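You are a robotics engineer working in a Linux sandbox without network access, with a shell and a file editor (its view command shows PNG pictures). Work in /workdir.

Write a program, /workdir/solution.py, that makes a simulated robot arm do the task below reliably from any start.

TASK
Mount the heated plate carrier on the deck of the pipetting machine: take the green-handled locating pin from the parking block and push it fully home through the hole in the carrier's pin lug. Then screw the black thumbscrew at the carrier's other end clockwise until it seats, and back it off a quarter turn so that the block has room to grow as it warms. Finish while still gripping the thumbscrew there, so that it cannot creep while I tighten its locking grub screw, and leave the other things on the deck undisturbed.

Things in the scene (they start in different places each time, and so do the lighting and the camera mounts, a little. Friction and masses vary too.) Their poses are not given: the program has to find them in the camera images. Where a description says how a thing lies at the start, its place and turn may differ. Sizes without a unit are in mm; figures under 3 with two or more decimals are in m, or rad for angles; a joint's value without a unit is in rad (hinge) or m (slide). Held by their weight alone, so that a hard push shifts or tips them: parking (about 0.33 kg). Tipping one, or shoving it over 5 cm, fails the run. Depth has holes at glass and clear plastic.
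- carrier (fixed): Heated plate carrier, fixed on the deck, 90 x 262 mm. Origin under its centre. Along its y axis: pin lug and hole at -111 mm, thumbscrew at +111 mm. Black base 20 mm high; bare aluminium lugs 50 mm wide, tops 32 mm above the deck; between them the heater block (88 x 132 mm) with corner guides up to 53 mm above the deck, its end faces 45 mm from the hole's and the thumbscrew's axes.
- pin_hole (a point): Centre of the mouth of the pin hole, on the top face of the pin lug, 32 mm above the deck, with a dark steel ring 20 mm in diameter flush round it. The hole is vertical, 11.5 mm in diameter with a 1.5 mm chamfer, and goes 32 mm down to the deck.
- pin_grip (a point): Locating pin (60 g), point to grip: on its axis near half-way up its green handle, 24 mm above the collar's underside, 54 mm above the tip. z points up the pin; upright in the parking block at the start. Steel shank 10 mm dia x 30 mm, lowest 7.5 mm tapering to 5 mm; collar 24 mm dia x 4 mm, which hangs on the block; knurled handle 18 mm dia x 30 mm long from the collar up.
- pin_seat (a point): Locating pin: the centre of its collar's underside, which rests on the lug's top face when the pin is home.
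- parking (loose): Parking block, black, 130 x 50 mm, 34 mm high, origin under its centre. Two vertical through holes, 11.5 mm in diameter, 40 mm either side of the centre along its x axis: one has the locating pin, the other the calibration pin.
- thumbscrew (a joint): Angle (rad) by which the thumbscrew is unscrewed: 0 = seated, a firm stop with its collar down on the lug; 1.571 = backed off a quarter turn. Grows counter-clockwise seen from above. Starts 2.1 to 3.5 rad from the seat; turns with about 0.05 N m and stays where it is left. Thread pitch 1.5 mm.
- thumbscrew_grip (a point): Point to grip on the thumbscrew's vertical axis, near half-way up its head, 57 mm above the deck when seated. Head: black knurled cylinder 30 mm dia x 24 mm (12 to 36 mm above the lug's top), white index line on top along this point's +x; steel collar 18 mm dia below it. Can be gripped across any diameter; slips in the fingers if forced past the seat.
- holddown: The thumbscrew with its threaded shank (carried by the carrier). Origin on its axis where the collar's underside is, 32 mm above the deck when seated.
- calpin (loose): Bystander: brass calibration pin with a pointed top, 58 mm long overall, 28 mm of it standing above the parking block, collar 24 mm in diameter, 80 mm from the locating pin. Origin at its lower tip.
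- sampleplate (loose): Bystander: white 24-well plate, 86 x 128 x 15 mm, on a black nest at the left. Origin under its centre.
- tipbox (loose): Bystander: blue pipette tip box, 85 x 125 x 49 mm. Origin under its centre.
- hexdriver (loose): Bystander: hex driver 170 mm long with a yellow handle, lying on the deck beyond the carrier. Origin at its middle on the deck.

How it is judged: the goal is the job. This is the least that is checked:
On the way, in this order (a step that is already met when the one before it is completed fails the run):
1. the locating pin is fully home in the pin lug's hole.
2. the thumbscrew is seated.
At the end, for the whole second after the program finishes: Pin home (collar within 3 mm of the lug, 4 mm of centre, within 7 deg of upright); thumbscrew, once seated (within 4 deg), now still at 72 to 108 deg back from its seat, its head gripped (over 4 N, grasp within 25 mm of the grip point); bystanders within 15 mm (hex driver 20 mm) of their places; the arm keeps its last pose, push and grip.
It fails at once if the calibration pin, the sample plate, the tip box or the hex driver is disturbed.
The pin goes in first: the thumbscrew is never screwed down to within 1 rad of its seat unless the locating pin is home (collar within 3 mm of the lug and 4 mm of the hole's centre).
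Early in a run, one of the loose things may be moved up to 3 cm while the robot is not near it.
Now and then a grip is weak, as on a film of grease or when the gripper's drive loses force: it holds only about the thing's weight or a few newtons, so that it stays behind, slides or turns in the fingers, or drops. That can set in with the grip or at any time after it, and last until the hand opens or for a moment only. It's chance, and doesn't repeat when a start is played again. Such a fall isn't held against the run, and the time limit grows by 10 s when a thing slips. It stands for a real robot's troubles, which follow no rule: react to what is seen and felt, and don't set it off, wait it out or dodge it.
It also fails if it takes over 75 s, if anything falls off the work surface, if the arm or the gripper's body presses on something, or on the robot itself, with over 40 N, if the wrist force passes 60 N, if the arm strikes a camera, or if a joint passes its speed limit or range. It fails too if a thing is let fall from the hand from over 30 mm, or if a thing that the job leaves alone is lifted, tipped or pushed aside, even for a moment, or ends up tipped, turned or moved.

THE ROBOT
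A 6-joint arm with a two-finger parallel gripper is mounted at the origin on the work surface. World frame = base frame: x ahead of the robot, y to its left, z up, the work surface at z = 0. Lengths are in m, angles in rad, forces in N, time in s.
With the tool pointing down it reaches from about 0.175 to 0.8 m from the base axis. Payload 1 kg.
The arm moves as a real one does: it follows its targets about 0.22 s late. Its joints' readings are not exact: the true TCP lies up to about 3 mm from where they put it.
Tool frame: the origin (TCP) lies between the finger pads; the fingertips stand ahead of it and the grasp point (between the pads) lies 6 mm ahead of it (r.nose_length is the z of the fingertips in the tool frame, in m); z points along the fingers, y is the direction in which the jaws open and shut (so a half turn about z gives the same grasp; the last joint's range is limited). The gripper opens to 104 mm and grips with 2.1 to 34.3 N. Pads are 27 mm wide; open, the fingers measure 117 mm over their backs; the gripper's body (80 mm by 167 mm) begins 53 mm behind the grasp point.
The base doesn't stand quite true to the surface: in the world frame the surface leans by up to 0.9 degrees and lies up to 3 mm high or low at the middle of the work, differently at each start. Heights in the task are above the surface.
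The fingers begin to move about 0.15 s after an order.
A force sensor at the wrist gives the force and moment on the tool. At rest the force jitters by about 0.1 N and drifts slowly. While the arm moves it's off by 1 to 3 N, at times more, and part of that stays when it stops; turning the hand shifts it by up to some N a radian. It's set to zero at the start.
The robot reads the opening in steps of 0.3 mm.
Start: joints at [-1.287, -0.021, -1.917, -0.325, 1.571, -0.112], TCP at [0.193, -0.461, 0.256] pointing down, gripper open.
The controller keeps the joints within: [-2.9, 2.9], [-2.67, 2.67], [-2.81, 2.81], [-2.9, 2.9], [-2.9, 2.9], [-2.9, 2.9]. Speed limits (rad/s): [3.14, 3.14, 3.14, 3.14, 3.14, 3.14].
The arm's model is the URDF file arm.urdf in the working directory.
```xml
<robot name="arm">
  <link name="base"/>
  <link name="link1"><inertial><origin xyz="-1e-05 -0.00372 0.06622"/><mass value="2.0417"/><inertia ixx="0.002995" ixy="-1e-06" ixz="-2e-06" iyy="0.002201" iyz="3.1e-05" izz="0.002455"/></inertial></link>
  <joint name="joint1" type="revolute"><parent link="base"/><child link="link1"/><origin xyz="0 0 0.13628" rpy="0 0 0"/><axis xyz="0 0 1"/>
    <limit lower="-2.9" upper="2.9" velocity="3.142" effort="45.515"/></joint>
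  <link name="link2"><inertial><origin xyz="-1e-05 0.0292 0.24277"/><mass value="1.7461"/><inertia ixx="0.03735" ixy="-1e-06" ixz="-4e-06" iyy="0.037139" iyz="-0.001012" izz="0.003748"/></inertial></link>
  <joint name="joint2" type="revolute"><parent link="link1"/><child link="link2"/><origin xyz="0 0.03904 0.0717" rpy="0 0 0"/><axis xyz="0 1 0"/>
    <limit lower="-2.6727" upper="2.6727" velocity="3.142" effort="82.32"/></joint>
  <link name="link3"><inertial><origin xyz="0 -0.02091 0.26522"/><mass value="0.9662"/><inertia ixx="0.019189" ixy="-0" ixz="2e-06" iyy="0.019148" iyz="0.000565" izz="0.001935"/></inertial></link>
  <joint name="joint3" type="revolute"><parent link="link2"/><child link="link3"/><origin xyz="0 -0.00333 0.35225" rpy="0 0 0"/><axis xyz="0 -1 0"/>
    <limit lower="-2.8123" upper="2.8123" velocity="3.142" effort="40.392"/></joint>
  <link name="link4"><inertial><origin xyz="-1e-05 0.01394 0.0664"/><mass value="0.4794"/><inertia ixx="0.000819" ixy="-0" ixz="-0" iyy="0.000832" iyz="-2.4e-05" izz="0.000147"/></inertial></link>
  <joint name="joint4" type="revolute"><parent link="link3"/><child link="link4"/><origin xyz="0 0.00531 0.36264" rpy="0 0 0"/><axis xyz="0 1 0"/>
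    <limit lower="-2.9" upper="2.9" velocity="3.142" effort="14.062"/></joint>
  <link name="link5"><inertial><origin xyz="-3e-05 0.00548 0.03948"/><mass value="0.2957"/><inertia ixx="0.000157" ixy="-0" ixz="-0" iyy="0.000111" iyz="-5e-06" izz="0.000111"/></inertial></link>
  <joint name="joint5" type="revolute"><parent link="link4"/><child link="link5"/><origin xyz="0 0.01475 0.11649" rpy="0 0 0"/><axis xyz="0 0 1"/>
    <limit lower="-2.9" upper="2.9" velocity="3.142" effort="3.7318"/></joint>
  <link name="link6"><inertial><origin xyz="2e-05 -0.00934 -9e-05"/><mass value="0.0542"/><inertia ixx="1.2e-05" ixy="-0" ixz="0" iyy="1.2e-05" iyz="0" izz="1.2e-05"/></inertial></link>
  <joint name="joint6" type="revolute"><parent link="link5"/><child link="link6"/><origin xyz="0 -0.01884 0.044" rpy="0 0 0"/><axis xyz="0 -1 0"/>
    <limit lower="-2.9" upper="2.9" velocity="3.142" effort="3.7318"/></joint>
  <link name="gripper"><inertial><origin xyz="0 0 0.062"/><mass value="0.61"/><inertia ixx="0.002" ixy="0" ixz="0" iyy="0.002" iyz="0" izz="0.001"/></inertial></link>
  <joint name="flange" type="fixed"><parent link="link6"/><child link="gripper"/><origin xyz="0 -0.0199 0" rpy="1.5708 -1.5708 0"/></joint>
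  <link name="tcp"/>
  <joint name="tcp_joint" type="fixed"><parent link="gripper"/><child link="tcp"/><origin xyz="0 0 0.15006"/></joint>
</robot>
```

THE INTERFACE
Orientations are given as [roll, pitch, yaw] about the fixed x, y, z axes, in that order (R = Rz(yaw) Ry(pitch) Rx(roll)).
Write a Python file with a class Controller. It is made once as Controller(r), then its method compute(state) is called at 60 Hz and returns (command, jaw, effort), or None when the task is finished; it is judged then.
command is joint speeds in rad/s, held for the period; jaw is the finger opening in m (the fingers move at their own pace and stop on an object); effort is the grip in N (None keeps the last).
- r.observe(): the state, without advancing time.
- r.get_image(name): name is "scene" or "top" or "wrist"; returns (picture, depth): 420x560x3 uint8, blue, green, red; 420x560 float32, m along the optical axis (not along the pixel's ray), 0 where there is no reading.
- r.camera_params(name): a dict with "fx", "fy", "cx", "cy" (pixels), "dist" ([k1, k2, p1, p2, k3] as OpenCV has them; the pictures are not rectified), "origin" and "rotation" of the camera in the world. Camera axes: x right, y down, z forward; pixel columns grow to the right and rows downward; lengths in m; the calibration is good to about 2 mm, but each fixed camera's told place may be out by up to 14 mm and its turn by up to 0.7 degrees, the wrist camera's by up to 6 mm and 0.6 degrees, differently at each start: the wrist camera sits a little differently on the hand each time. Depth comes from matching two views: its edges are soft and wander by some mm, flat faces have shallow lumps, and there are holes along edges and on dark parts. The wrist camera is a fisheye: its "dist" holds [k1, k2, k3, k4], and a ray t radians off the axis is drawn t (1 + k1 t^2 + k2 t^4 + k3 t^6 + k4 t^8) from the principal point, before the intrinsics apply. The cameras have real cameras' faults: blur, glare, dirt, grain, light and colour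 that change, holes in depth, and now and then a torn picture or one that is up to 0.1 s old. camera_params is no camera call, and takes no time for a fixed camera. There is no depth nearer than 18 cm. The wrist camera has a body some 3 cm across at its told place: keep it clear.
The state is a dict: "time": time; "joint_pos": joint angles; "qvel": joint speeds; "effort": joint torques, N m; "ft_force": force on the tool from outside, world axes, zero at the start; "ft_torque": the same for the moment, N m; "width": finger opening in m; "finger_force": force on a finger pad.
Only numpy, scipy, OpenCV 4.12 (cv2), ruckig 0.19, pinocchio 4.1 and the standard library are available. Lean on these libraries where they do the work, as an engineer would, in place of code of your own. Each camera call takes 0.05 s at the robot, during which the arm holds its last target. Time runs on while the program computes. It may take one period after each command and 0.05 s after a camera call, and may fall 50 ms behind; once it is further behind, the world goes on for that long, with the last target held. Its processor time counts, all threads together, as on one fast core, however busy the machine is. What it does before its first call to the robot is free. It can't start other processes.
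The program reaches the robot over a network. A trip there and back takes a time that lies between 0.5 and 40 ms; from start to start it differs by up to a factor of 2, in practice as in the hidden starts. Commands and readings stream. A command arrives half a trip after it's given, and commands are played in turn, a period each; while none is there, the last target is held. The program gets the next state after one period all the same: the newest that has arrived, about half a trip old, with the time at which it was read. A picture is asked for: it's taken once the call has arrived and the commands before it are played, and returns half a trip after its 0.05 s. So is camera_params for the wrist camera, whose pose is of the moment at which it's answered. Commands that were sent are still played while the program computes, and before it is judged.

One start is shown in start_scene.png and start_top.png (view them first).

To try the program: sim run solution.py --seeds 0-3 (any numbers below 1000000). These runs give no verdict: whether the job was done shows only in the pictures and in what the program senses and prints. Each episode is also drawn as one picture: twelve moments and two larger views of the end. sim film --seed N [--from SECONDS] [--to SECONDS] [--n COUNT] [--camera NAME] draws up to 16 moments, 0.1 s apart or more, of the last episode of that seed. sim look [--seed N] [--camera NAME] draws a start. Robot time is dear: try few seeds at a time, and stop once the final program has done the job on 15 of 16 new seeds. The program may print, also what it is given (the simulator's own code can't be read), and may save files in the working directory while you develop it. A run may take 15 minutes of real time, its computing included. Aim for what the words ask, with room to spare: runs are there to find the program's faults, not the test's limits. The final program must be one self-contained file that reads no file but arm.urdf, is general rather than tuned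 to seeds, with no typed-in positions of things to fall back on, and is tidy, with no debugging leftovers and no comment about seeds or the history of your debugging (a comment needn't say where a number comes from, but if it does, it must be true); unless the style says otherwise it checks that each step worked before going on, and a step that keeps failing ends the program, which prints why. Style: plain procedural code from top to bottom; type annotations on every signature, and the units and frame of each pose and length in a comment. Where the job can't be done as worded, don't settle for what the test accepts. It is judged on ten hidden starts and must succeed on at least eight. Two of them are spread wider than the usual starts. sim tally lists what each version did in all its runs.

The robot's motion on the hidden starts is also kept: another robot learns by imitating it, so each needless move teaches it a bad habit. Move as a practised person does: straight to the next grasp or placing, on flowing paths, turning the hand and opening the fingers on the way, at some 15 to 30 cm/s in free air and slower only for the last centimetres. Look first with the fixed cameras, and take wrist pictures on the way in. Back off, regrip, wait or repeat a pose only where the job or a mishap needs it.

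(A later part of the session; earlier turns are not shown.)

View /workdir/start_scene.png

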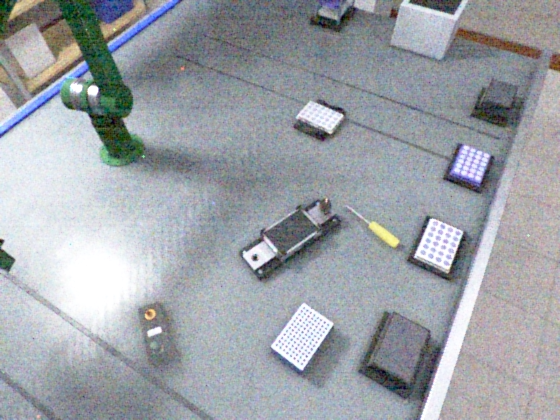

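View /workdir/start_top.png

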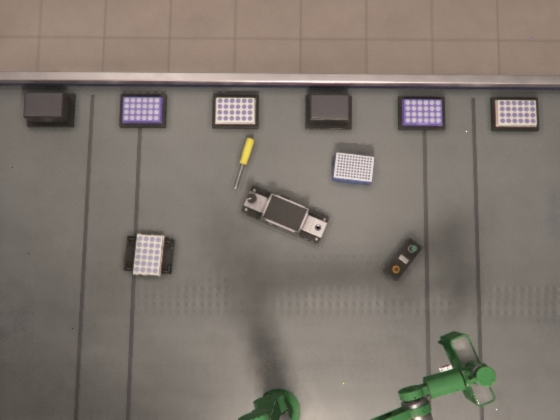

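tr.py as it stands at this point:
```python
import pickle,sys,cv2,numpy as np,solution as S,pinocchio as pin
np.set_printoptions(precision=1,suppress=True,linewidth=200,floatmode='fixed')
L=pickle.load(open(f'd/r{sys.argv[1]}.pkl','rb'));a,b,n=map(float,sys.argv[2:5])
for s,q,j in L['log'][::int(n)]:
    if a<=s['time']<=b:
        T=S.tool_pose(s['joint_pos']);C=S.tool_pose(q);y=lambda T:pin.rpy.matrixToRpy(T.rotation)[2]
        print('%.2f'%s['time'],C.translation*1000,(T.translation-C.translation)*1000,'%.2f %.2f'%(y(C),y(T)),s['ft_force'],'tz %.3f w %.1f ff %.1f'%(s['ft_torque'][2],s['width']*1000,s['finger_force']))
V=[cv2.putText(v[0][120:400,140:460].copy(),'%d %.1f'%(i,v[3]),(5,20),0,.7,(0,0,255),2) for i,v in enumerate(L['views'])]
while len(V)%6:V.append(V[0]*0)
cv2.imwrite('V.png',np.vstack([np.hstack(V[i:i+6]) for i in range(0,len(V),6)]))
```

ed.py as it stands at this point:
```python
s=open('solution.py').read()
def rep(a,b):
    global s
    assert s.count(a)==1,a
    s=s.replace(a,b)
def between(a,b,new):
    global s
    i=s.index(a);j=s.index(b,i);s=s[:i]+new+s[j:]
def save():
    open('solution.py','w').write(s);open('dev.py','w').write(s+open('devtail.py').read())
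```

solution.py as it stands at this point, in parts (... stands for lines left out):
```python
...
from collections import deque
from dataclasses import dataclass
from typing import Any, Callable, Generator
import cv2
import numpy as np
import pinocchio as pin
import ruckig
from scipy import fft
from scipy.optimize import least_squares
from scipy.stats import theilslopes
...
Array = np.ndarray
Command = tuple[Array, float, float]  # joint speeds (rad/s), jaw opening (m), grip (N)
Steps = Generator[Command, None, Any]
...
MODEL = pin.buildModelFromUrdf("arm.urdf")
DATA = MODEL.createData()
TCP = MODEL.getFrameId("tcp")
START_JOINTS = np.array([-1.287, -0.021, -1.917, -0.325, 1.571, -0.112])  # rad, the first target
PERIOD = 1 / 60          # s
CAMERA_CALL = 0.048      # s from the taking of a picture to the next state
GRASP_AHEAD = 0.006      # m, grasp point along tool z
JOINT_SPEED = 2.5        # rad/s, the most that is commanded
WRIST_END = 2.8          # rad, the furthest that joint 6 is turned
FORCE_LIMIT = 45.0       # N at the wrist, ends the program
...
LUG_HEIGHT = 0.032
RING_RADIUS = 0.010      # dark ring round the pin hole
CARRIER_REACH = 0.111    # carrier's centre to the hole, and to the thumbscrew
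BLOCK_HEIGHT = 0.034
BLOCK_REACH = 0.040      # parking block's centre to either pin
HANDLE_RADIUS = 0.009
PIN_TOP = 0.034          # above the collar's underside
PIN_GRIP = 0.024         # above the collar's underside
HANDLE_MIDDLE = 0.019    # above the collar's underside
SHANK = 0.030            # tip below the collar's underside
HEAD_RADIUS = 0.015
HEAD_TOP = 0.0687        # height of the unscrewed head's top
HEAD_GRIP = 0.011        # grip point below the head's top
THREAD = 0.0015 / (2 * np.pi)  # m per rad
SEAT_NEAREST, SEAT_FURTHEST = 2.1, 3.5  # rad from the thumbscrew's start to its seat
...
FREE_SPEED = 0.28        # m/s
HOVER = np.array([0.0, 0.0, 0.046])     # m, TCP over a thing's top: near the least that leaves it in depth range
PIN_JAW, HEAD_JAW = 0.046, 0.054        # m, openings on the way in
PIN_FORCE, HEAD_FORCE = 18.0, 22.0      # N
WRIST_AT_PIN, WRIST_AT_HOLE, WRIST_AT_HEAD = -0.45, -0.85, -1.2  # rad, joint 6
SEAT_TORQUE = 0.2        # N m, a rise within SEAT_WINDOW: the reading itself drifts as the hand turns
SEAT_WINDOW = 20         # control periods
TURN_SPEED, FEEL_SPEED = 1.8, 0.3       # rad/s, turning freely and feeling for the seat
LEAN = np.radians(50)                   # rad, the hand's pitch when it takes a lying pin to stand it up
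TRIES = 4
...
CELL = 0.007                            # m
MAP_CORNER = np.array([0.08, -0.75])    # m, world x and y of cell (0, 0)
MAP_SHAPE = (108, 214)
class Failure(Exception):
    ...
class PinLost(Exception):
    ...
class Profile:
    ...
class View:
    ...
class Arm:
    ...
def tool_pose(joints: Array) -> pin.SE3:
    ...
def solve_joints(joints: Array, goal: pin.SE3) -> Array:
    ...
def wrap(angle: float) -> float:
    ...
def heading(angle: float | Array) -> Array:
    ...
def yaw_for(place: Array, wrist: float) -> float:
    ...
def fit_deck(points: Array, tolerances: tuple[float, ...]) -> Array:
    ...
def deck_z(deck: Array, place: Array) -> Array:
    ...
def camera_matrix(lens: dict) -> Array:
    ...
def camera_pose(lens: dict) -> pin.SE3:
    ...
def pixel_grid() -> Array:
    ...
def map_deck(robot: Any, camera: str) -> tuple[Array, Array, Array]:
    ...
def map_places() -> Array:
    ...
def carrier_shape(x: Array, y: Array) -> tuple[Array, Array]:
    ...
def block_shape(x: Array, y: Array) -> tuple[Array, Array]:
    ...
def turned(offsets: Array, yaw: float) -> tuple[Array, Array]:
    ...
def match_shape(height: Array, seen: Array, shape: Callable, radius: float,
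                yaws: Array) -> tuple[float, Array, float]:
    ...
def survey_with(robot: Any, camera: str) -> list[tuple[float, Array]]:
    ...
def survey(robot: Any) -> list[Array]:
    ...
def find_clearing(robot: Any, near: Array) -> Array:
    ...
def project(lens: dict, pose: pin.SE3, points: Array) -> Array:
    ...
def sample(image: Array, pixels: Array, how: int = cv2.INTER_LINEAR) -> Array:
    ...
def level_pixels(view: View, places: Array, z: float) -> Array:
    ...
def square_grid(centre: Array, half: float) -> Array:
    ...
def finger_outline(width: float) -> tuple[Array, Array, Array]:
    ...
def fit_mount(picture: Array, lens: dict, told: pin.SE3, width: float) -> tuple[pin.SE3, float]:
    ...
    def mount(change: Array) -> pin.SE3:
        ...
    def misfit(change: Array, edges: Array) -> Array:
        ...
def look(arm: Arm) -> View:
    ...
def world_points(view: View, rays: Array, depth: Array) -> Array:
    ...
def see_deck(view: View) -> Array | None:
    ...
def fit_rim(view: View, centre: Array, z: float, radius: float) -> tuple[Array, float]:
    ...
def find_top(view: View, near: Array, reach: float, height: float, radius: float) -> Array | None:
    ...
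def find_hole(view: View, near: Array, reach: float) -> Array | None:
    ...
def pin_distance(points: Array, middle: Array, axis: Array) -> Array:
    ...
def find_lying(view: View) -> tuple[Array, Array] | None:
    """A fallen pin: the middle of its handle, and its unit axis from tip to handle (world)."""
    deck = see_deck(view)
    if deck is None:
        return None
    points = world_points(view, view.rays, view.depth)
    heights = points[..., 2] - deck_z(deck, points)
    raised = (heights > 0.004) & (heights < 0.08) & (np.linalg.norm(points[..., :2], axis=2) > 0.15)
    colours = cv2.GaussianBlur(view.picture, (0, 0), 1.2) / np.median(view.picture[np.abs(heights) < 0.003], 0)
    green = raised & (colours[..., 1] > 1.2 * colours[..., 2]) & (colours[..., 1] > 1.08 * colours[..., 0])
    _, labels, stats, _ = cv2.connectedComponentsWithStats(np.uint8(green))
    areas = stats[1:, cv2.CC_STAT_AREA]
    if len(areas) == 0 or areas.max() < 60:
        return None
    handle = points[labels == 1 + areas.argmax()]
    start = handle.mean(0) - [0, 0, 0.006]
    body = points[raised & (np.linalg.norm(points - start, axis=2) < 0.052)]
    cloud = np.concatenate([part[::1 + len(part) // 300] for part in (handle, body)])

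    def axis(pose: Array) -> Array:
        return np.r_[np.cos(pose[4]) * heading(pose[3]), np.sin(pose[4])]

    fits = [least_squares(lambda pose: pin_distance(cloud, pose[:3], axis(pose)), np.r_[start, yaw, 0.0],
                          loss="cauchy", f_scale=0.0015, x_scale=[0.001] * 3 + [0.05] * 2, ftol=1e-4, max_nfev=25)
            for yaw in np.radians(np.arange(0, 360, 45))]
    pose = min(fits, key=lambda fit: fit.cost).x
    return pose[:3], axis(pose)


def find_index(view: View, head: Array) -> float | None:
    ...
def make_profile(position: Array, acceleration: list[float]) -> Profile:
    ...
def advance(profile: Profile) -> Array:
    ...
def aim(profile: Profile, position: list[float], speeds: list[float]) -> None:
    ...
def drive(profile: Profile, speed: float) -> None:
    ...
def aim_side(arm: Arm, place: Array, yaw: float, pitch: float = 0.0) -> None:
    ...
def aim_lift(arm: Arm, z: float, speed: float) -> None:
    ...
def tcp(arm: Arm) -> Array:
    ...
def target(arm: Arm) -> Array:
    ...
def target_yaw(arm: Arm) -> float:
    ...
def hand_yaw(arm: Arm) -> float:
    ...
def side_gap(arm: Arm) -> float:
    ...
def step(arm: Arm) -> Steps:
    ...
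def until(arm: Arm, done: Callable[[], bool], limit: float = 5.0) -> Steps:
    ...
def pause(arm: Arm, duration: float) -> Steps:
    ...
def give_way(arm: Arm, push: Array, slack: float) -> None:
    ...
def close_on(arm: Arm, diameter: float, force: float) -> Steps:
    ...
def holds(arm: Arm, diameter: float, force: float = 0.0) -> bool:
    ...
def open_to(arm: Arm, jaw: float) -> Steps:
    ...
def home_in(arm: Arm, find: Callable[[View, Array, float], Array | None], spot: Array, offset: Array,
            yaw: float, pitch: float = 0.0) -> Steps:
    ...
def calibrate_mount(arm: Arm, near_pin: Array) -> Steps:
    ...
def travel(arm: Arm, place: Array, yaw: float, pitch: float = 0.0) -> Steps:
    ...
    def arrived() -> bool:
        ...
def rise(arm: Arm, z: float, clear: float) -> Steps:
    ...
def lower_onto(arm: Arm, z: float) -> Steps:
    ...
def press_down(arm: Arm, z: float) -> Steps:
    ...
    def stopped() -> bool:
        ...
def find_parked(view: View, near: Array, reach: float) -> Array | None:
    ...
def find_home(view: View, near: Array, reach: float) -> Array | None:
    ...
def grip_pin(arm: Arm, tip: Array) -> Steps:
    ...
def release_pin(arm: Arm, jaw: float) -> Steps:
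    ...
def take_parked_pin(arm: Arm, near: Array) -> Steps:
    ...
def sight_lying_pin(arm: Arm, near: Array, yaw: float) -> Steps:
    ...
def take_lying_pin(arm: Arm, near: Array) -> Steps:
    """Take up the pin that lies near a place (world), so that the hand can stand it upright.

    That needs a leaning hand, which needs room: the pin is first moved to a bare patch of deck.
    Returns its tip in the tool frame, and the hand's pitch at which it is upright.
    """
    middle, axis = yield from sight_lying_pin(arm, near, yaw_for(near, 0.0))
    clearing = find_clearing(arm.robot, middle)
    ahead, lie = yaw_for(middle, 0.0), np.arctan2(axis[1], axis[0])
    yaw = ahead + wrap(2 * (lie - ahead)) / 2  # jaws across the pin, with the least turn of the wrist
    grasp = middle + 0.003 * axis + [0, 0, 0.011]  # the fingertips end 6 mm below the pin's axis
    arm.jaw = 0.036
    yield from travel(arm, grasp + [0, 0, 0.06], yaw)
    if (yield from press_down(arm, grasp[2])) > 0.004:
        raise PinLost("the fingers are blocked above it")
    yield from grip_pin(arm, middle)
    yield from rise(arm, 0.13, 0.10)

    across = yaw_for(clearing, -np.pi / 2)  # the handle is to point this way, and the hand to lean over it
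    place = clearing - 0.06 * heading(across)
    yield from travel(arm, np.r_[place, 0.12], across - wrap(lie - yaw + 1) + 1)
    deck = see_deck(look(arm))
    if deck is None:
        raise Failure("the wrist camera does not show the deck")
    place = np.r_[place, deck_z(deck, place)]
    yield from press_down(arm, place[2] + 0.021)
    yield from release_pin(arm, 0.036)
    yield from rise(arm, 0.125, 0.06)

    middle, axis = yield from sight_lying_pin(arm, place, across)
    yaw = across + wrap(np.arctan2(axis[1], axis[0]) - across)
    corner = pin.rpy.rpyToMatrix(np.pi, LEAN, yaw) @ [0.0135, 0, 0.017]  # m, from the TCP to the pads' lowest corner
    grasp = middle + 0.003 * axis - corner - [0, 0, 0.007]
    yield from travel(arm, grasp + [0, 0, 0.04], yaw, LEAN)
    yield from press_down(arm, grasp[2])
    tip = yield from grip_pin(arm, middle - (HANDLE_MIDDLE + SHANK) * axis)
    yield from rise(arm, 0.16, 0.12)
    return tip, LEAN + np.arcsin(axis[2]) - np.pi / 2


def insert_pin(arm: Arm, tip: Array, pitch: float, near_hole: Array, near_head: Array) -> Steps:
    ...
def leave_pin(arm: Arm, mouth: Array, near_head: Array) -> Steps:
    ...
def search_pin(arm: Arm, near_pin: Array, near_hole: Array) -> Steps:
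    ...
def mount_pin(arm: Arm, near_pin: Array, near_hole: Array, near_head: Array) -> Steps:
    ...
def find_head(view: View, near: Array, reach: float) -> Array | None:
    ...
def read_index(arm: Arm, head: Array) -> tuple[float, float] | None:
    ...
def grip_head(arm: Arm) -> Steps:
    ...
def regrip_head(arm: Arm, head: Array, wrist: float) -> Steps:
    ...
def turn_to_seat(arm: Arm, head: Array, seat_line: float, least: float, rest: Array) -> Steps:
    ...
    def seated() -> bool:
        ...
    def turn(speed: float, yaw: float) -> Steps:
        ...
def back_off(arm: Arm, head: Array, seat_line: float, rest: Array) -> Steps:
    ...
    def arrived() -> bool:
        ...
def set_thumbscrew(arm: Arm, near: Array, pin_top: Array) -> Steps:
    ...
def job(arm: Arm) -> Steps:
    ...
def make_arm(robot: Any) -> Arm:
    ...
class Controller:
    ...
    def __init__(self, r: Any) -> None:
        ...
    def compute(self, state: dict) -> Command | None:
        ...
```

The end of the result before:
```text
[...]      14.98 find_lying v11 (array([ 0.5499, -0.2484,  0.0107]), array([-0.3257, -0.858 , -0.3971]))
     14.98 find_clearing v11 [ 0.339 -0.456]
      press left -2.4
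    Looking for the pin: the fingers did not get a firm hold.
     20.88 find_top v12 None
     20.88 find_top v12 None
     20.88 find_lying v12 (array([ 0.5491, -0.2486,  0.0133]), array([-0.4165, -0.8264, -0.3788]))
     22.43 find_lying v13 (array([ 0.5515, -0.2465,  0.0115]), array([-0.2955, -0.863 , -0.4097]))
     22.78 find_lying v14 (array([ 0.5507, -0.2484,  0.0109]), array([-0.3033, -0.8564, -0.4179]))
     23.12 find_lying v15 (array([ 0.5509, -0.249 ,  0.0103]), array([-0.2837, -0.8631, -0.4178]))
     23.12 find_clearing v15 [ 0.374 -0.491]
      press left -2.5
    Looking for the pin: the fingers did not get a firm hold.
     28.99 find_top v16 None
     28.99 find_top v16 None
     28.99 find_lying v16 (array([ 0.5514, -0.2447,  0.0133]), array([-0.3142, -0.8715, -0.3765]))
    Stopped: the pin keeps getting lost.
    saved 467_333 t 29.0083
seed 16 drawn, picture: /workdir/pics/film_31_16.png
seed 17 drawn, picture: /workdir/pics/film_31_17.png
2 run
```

```bash
cd /workdir; python tr.py 467_333 7.2 13 15; cp V.png V6.png;  python tr.py 591_343 7.5 18 20
```

View /workdir/V6.png

View /workdir/pics/film_31_16.png

```text
7.62 [ 530.4 -241.6  115.0] [-2.6  1.6 10.1] -0.51 -0.43 [-0.4  0.0  0.4] tz 0.000 w 40.8 ff 0.0
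7.88 [ 535.1 -243.9   83.9] [-4.1  2.1 25.9] -0.92 -0.58 [ 1.0 -0.4 -1.1] tz -0.003 w 35.9 ff 0.0
8.12 [ 539.8 -246.2   80.7] [-5.3  2.4  5.8] -1.37 -0.97 [ 0.8 -0.1 -0.1] tz 0.005 w 35.9 ff 0.0
8.38 [ 544.5 -248.6   80.7] [-5.2  2.1  1.0] -1.80 -1.41 [ 0.4 -0.7 -0.6] tz -0.011 w 35.9 ff 0.0
8.62 [ 548.3 -250.5   80.7] [-4.3  1.1  0.6] -1.93 -1.79 [ 0.2 -0.8 -0.0] tz -0.014 w 35.9 ff 0.0
8.88 [ 548.3 -250.5   80.7] [-1.4 -0.4  0.5] -1.93 -1.91 [0.6 0.4 0.2] tz -0.018 w 35.9 ff 0.0
9.12 [ 548.3 -250.5   66.5] [-0.2 -0.2 12.9] -1.93 -1.93 [ 0.7 -0.2  0.5] tz -0.012 w 35.9 ff 0.0
9.38 [ 548.3 -250.5   47.7] [ 0.9 -0.5 16.3] -1.93 -1.93 [0.8 0.0 0.5] tz -0.012 w 35.9 ff 0.0
9.62 [ 548.3 -250.5   37.7] [ 0.4 -0.1 10.0] -1.93 -1.93 [ 0.0 -0.5 -0.5] tz 0.001 w 35.9 ff 0.0
9.88 [ 548.3 -250.5   27.7] [ 0.3 -0.1  9.2] -1.93 -1.93 [ 0.4 -0.3  0.6] tz -0.007 w 35.9 ff 0.0
10.12 [ 548.3 -250.5   21.0] [ 0.2 -0.0  5.9] -1.93 -1.93 [0.3 0.2 0.2] tz -0.016 w 35.9 ff 0.0
10.38 [ 548.3 -250.5   18.0] [ 0.2 -0.0  3.1] -1.93 -1.93 [ 0.4 -0.5  0.7] tz -0.006 w 35.9 ff 0.0
10.62 [ 548.3 -250.5   15.1] [ 0.2 -0.0  2.7] -1.93 -1.93 [ 0.6 -0.1  0.1] tz -0.003 w 35.9 ff 0.0
10.88 [ 548.3 -250.5   18.2] [ 0.5  0.1 -1.8] -1.93 -1.93 [ 0.7 -0.2  0.8] tz -0.008 w 23.0 ff 17.2
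11.12 [ 548.3 -250.5   18.2] [-0.1  0.4 -1.7] -1.93 -1.93 [ 1.0 -0.1 -0.2] tz -0.021 w 23.0 ff 17.1
11.38 [ 548.3 -250.5   18.2] [-0.4  0.0 -0.9] -1.93 -1.93 [ 0.5 -0.4 -0.6] tz -0.011 w 23.0 ff 17.1
11.62 [ 548.3 -250.5   18.2] [-0.2  0.1 -0.4] -1.93 -1.93 [ 0.5 -0.4 -0.7] tz -0.008 w 23.0 ff 17.1
11.88 [ 548.2 -250.4   19.3] [ 0.0  0.0 -1.4] -1.93 -1.93 [ 0.5 -0.4 -0.7] tz 0.001 w 23.0 ff 17.1
12.12 [ 548.2 -250.4   47.3] [  0.1  -0.0 -23.6] -1.93 -1.93 [ 1.6 -0.4 -0.1] tz -0.010 w 44.9 ff 0.0
12.38 [ 548.2 -250.4   84.8] [  0.1   0.0 -33.0] -1.93 -1.93 [ 1.0 -0.4 -0.4] tz -0.007 w 46.0 ff 0.0
12.62 [ 548.2 -250.4  121.9] [  0.3  -0.1 -33.6] -1.91 -1.93 [-0.3 -0.7  0.1] tz -0.006 w 46.0 ff 0.0
12.88 [ 548.2 -250.4  135.0] [  0.5  -0.2 -12.7] -1.84 -1.89 [0.7 0.2 0.1] tz -0.004 w 46.0 ff 0.0
7.90 [ 498.0 -200.0  124.4] [-0.4  0.2  0.7] -0.39 -0.38 [ 0.8 -0.0  0.2] tz 0.004 w 46.0 ff 0.0
8.23 [ 509.2 -202.8   90.8] [-7.6  1.8 24.0] -0.79 -0.48 [ 0.8 -0.5  1.1] tz 0.008 w 36.2 ff 0.0
8.57 [ 519.6 -205.6   85.8] [-7.8  2.1  3.3] -1.13 -0.94 [-0.3 -0.4 -0.6] tz 0.002 w 35.9 ff 0.0
8.90 [ 519.7 -205.7   85.7] [-1.1  0.3  0.5] -1.13 -1.11 [ 0.2 -0.7  0.2] tz 0.014 w 35.9 ff 0.0
9.23 [ 519.7 -205.7   60.3] [ 1.2 -0.6 19.6] -1.13 -1.13 [-0.4  0.1  0.1] tz -0.006 w 35.9 ff 0.0
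9.57 [ 519.7 -205.7   44.8] [ 0.4 -0.1 10.5] -1.13 -1.13 [-0.0  0.1  0.5] tz 0.011 w 35.9 ff 0.0
9.90 [ 519.7 -205.7   31.5] [ 0.3 -0.1  9.2] -1.13 -1.13 [ 0.1 -0.4  0.6] tz 0.003 w 35.9 ff 0.0
10.23 [ 519.7 -205.7   24.7] [ 0.2 -0.0  4.0] -1.13 -1.13 [-0.4 -0.3 -0.4] tz 0.009 w 35.9 ff 0.0
10.57 [ 519.7 -205.7   20.7] [ 0.2 -0.0  2.8] -1.13 -1.13 [-0.2 -0.1  0.2] tz 0.003 w 35.9 ff 0.0
10.90 [ 519.7 -205.7   23.5] [ 0.2 -0.7 -1.7] -1.13 -1.13 [-1.3 -1.0  3.4] tz -0.002 w 17.5 ff 18.8
11.23 [ 519.7 -205.7   58.1] [ -0.7   0.8 -28.2] -1.13 -1.13 [-0.3  0.6 -0.2] tz -0.001 w 17.5 ff 18.0
11.57 [ 519.7 -205.7  108.0] [ -0.4   0.7 -34.9] -1.13 -1.13 [ 0.9 -0.4 -0.5] tz 0.004 w 17.5 ff 18.0
11.90 [ 506.5 -223.8  120.9] [11.8 18.1 -5.8] -0.78 -1.05 [1.0 1.1 0.8] tz -0.011 w 17.5 ff 18.0
12.23 [ 483.5 -255.3  120.0] [17.4 24.3  0.3] -0.18 -0.58 [0.3 0.7 0.2] tz 0.009 w 17.5 ff 18.0
12.57 [ 460.5 -286.8  120.0] [16.9 22.6  0.2] 0.42 0.01 [ 1.6 -0.1 -0.5] tz 0.008 w 17.5 ff 18.0
12.90 [ 437.6 -318.3  120.0] [17.1 22.7  0.2] 1.02 0.61 [ 0.2  2.6 -0.4] tz 0.023 w 17.5 ff 18.0
13.23 [ 414.6 -349.8  120.0] [17.1 22.7  0.3] 1.62 1.21 [ 1.0  2.6 -0.3] tz 0.049 w 17.5 ff 18.0
13.57 [ 391.6 -381.3  120.0] [16.7 23.2  0.7] 2.22 1.81 [1.2 0.9 0.9] tz 0.062 w 17.5 ff 18.0
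13.90 [ 368.7 -412.8  120.0] [16.5 22.8  0.7] 2.82 1.99 [-0.0  1.5  0.6] tz 0.052 w 17.5 ff 18.0
14.23 [ 345.7 -444.3  120.0] [16.1 21.5  0.1] -2.86 1.94 [0.5 2.8 0.1] tz 0.062 w 17.5 ff 18.0
14.57 [ 329.2 -467.0  120.0] [10.0 13.2  0.0] -2.43 1.87 [-0.4  1.5 -0.6] tz 0.050 w 17.5 ff 18.0
14.90 [ 328.8 -467.5  120.0] [1.0 0.9 0.0] -2.42 1.85 [0.0 2.2 0.0] tz 0.050 w 17.5 ff 18.0
15.23 [ 328.8 -467.5  120.0] [ 0.3 -0.0  0.0] -2.42 1.84 [ 0.1  2.1 -0.1] tz 0.055 w 17.5 ff 18.0
15.57 [ 328.8 -467.5  120.0] [ 0.2 -0.1  0.0] -2.42 1.84 [ 0.1  2.0 -0.3] tz 0.050 w 17.5 ff 18.0
15.90 [ 328.8 -467.5  120.0] [ 0.2 -0.1  0.0] -2.42 1.84 [-0.0  2.1 -0.2] tz 0.062 w 17.5 ff 18.0
16.23 [ 328.8 -467.5  120.0] [ 0.2 -0.1  0.0] -2.42 1.84 [ 0.2  2.1 -0.2] tz 0.057 w 17.5 ff 18.0
16.57 [ 328.8 -467.5  120.0] [ 0.2 -0.1  0.0] -2.42 1.84 [ 0.2  2.1 -0.4] tz 0.052 w 17.5 ff 18.0
16.90 [ 328.8 -467.5  120.0] [ 0.2 -0.1  0.0] -2.42 1.84 [ 0.1  1.9 -0.1] tz 0.052 w 17.5 ff 18.0
17.23 [ 328.8 -467.5  120.0] [ 0.2 -0.1  0.0] -2.42 1.84 [ 0.2  2.0 -0.2] tz 0.054 w 17.5 ff 18.0
```

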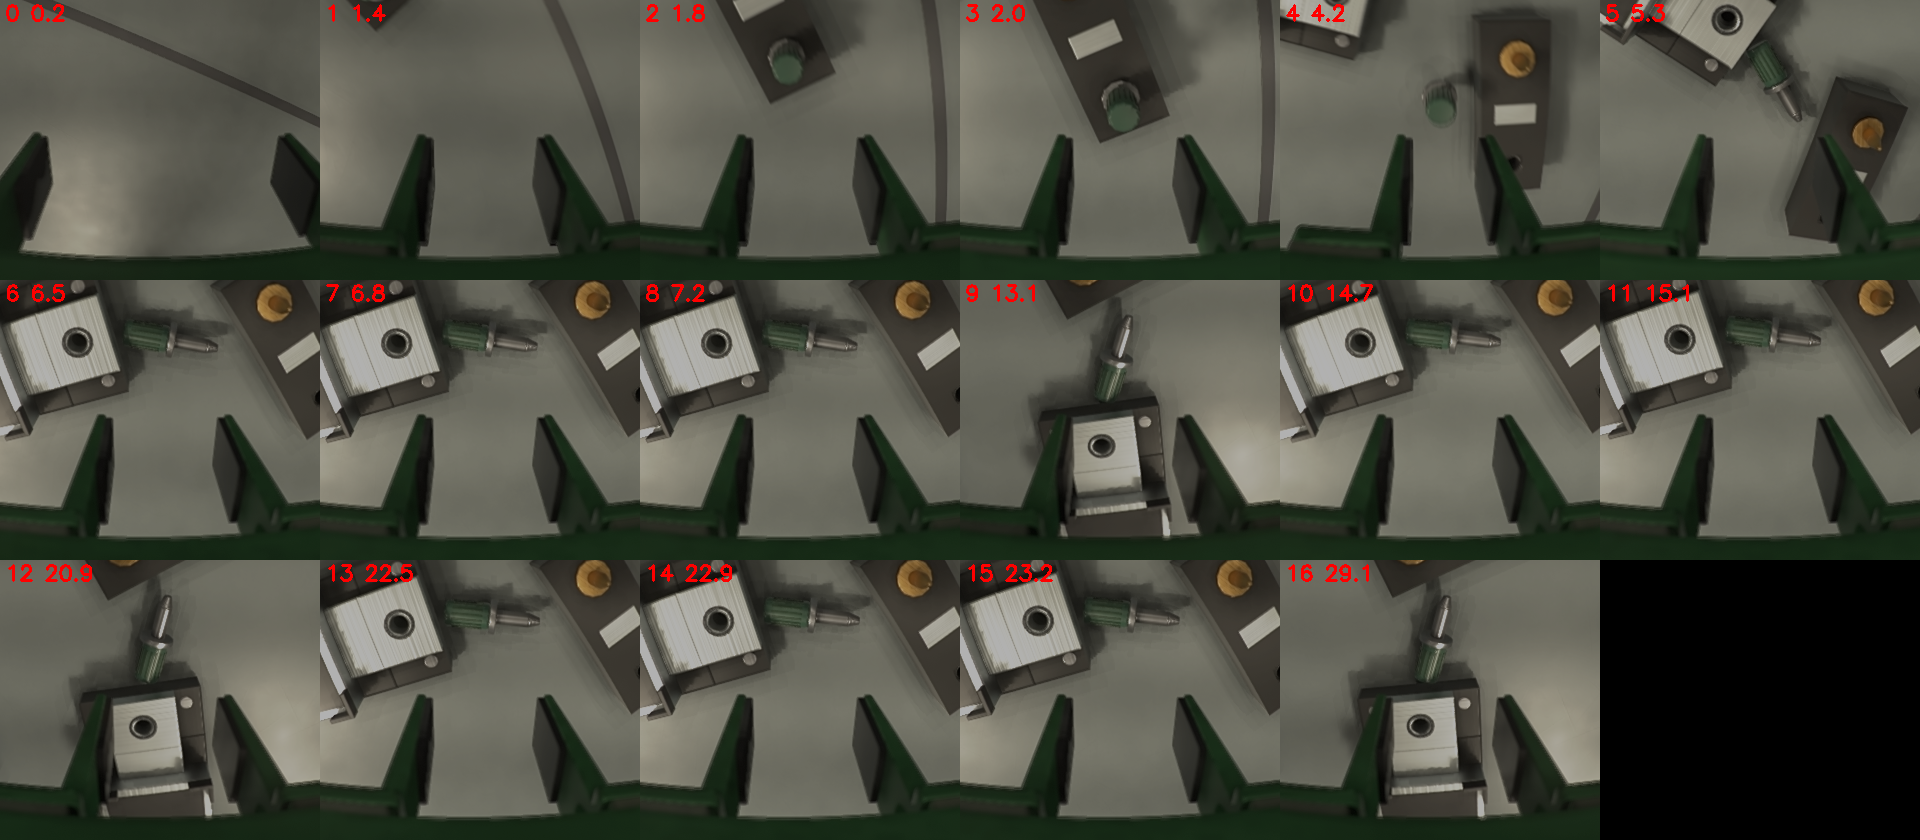

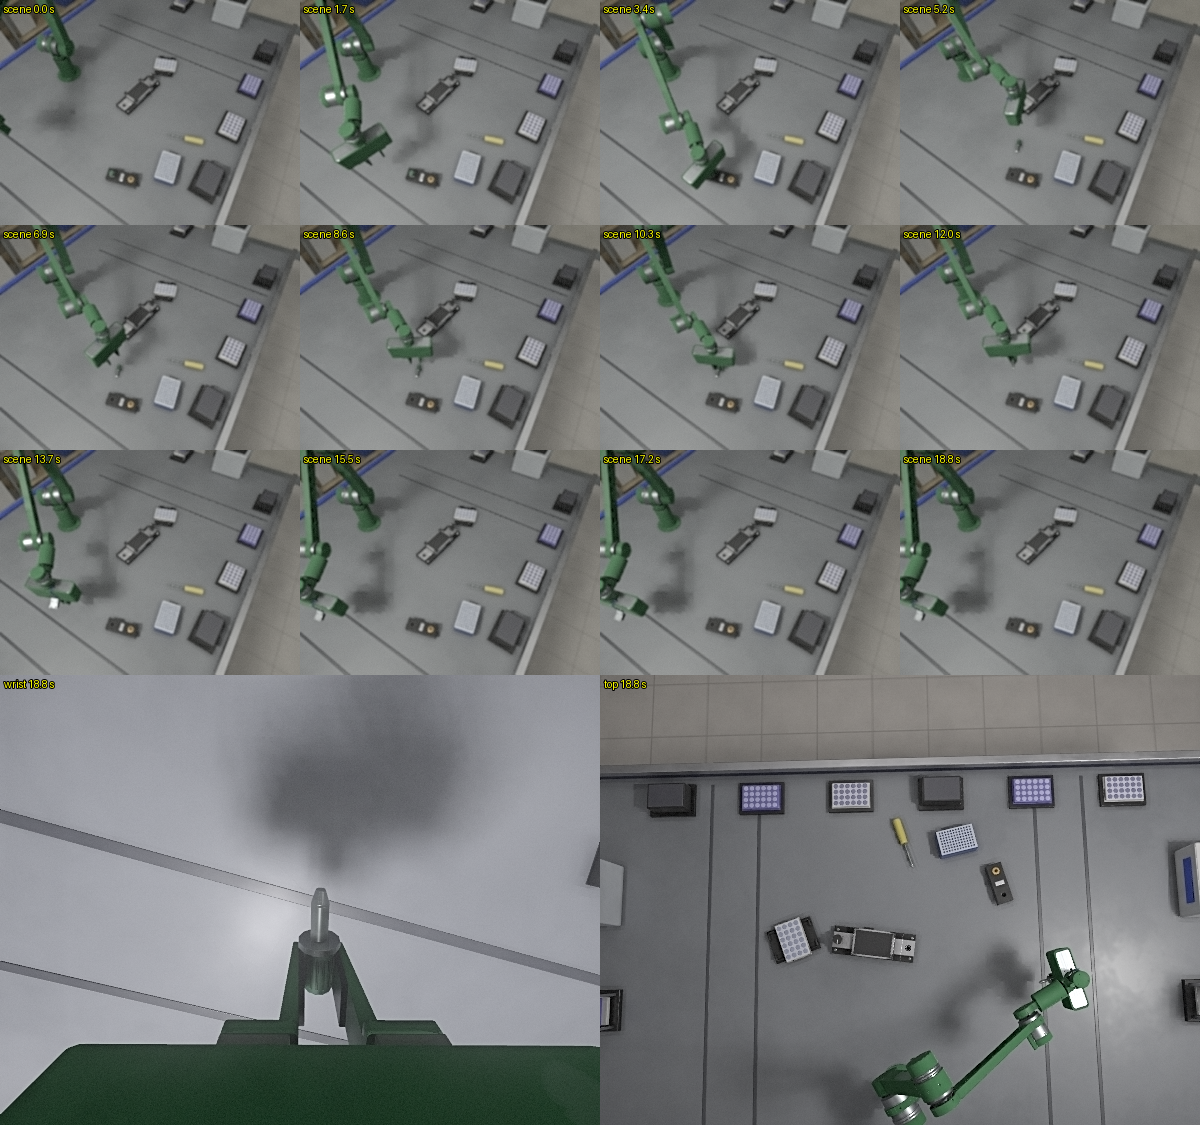

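```bash
cd /workdir; cat > t3.py <<'E'
import pickle,sys,cv2,numpy as np,solution as S,pinocchio as pin,time
np.set_printoptions(precision=3,suppress=True)
O=[]
for n,ids in (('467_333',(5,6,7,9)),('591_343',(4,5))):
  L=pickle.load(open(f'd/r{n}.pkl','rb'));lens=L['lens']
  rays=cv2.fisheye.undistortPoints(S.pixel_grid(),S.camera_matrix(lens),lens['dist']);rays=np.dstack([rays,np.ones((420,560))]).astype('f4')
  for i in ids:
    im,d,T,_=L['views'][i];v=S.View(im.astype('f4'),d,pin.SE3(T),lens,rays);t=time.time();m,a=S.find_lying(v);dk=S.see_deck(v);print(m,a,m[2]-S.deck_z(dk,m),time.time()-t)
    P=S.world_points(v,rays,d);h=P[...,2]-S.deck_z(dk,P);x=cv2.applyColorMap(np.clip(h/.04*255,0,255).astype('u1'),cv2.COLORMAP_TURBO);x[d==0]=0
    px=S.project(lens,v.pose,m+np.outer([.015,0,-.015,-.049],a));c=px[2].astype(int);r=[]
    for y in (im,x):
        y=cv2.resize(y[c[1]-50:c[1]+50,c[0]-50:c[0]+50],None,fx=3.3,fy=3.3)
        for p in px:cv2.circle(y,((p-c+50.5)*3.3).astype(int).tolist(),3,(255,0,255),-1)
        r.append(y)
    O.append(np.vstack(r))
cv2.imwrite('V.png',np.hstack(O))
E
python t3.py
```

View /workdir/V.png

```text
[ 0.55  -0.25   0.009] [-0.495 -0.841 -0.218] 0.010206143755903542 0.3589966297149658
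[ 0.549 -0.248  0.011] [-0.365 -0.839 -0.404] 0.012727629788300561 0.3662910461425781
[ 0.549 -0.249  0.011] [-0.372 -0.837 -0.401] 0.012413692126013443 0.4414231777191162
[ 0.549 -0.247  0.012] [-0.373 -0.845 -0.383] 0.013876756227959544 0.43173718452453613
[ 0.521 -0.209  0.015] [-0.443  0.892 -0.086] 0.010245922973476812 0.5800156593322754
[ 0.521 -0.208  0.015] [-0.423  0.901 -0.096] 0.010380031375409753 0.45806288719177246
```

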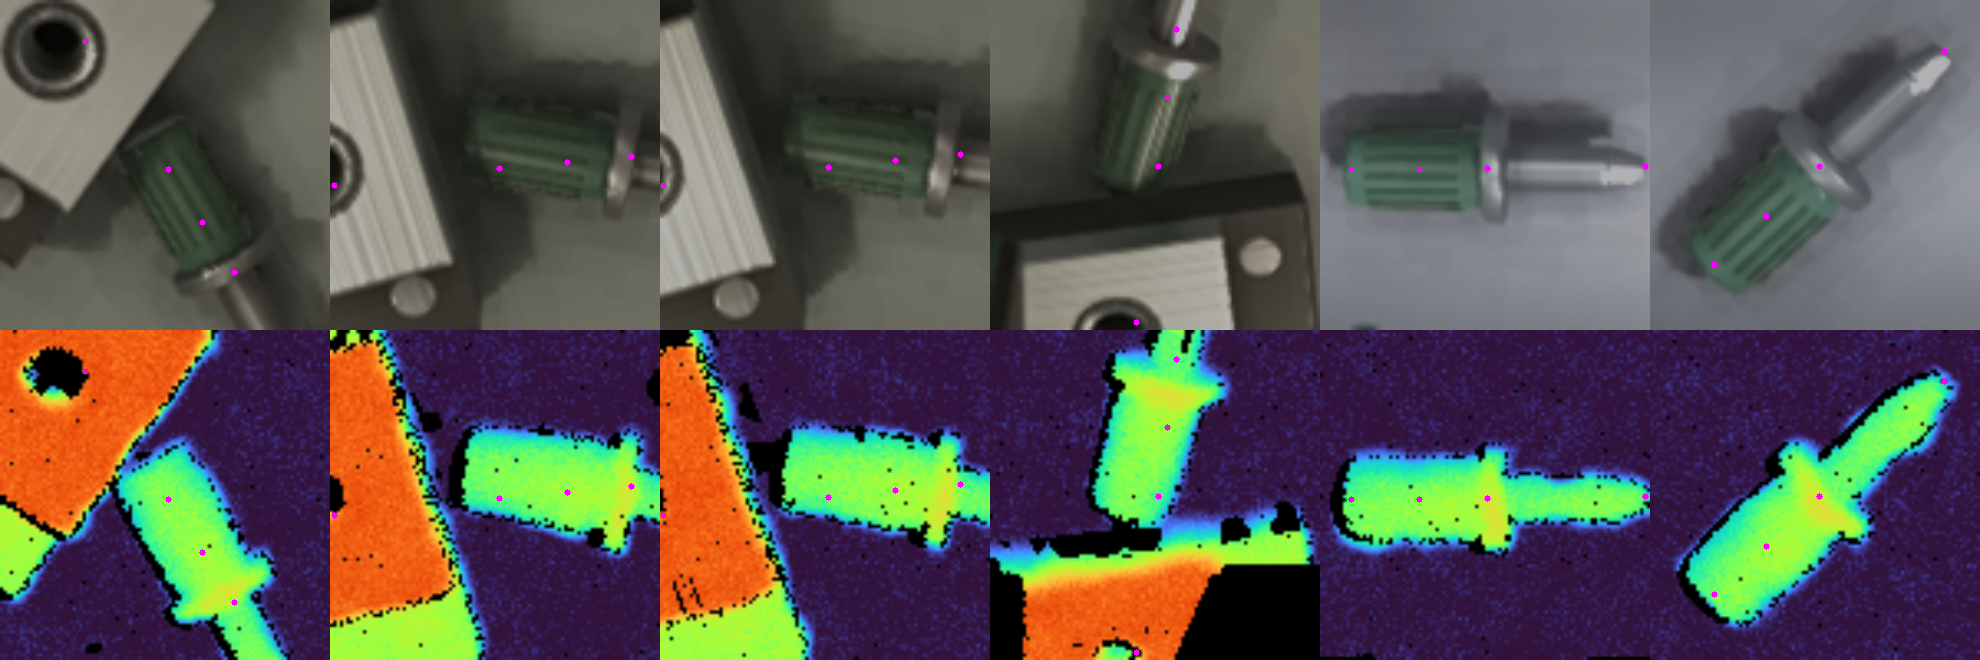

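```bash
cd /workdir; python - <<'E'
from ed import *
rep('loss="cauchy", f_scale=0.0015, x_scale=[0.001] * 3','loss="arctan", f_scale=0.0015, x_scale=[0.001] * 3')
rep("across - wrap(lie - yaw + 1) + 1)","across - abs(wrap(lie - yaw)))")
save()
E
python t3.py;  (cat dev.py; echo DROP_AT=50; cat droptail.py) > drop.py; sim run drop.py --seeds 16-17
```

```text
[ 0.554 -0.244  0.009] [ 0.521  0.85  -0.077] 0.010194646670968519 0.4305448532104492
[ 0.553 -0.244  0.009] [ 0.513  0.855 -0.072] 0.010505246126556638 0.43850016593933105
[ 0.553 -0.244  0.009] [ 0.504  0.861 -0.073] 0.01044911599051171 0.36435747146606445
[ 0.555 -0.243  0.009] [ 0.515  0.853 -0.079] 0.010339341785502987 0.29189467430114746
[ 0.521 -0.209  0.015] [-0.443  0.892 -0.09 ] 0.010220990827228646 0.42708277702331543
[ 0.521 -0.208  0.015] [-0.426  0.9   -0.098] 0.010377940007279674 0.43067216873168945
seed 16: ran (17.07 s, 0.49 s of it while the program computed)
  peaks (forces smoothed over 0.04 s; joint_speed as a share of its limit): {'wrist_N': 47.1, 'joint_speed': 0.51}
  printed:
     0.00 survey v-1 [array([ 0.4266, -0.0301]), array([0.4614, 0.1891]), array([ 0.5919, -0.3437])]
     0.00 fit_mount v0 (array([ 0.088 , -0.0112, -0.127 ]), np.float64(1.0))
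     1.80 find_top v1 [ 0.5978 -0.3411  0.0725]
     2.19 find_top v2 [ 0.5938 -0.3422  0.0734]
     2.36 find_top v3 [ 0.5935 -0.3423  0.0736]
    Looking for the pin: it has slipped out of the fingers.
     6.09 find_top v4 None
     6.09 find_top v4 None
     6.09 find_lying v4 (array([ 0.5276, -0.2129,  0.0151]), array([-0.4389,  0.893 , -0.0995]))
     7.30 find_lying v5 (array([ 0.5275, -0.2126,  0.0152]), array([-0.4572,  0.8852, -0.0854]))
     7.69 find_lying v6 (array([ 0.5273, -0.2127,  0.0152]), array([-0.4466,  0.89  , -0.0918]))
     7.69 find_clearing v6 [ 0.381 -0.428]
      press left -2.5
      press left -2.5
    Stopped: the hand has met too much force.
    saved 591_343 t 15.7667
seed 17: ran (37.73 s, 0.87 s of it while the program computed)
  peaks (forces smoothed over 0.04 s; joint_speed as a share of its limit): {'wrist_N': 13.09, 'joint_speed': 0.58}
  printed:
     0.00 survey v-1 [array([ 0.5689, -0.1919]), array([0.5921, 0.0289]), array([ 0.4676, -0.3334])]
     0.00 fit_mount v0 (array([ 0.0813, -0.0112, -0.1264]), np.float64(1.0))
     1.39 find_top v1 [ 0.4739 -0.3439  0.0645]
     1.76 find_top v2 [ 0.4723 -0.3447  0.0648]
     1.99 find_top v3 [ 0.4715 -0.3448  0.0651]
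     4.22 find_hole v4 [ 0.5721 -0.2007  0.0309]
    Looking for the pin: it has slipped out of the fingers.
     5.25 find_top v5 None
     5.25 find_top v5 None
     5.25 find_lying v5 (array([ 0.5565, -0.2452,  0.009 ]), array([ 0.3962,  0.9141, -0.0865]))
     6.52 find_lying v6 (array([ 0.5558, -0.2461,  0.0091]), array([ 0.3795,  0.9219, -0.0773]))
     6.84 find_lying v7 (array([ 0.5569, -0.2439,  0.009 ]), array([ 0.3661,  0.9288, -0.0569]))
     7.21 find_lying v8 (array([ 0.5562, -0.2456,  0.0091]), array([ 0.4004,  0.9135, -0.0718]))
     7.57 find_lying v9 (array([ 0.556 , -0.2456,  0.009 ]), array([ 0.3717,  0.9257, -0.0705]))
     7.57 find_clearing v9 [ 0.374 -0.491]
      press left -2.5
      press left -2.6
     19.19 find_lying v11 (array([ 0.3272, -0.5307,  0.0049]), array([ 0.7862,  0.6125, -0.0817]))
     19.54 find_lying v12 (array([ 0.327 , -0.5306,  0.0046]), array([ 0.7845,  0.6138, -0.0878]))
      press left -2.5
     25.56 find_hole v13 [ 0.5749 -0.1937  0.0323]
     26.02 find_hole v14 [ 0.5726 -0.2038  0.0307]
     26.43 find_hole v15 [ 0.5725 -0.2039  0.0307]
      press left 1.1
     29.88 find_top v16 [ 0.5717 -0.2051  0.0652]
     30.57 find_top v17 [0.5986 0.0167 0.07  ]
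     30.93 find_top v18 [0.5988 0.0166 0.0703]
     31.17 find_top v19 [0.5989 0.0165 0.0705]
     32.27 find_index v20 2.314798702465763
      carrier x -0.122 ecc [ 0.  -1.1]
     34.58 find_index v21 6.173927762205332
     36.32 find_index v22 1.4682907943955998
    Done: pin home, thumbscrew held 90 deg back from its seat.
      END angle from carrier x: 91.1 ff 22.002499401569366
    saved 467_333 t 36.3333
seed 16 drawn, picture: /workdir/pics/film_33_16.png
seed 17 drawn, picture: /workdir/pics/film_33_17.png
2 run
```

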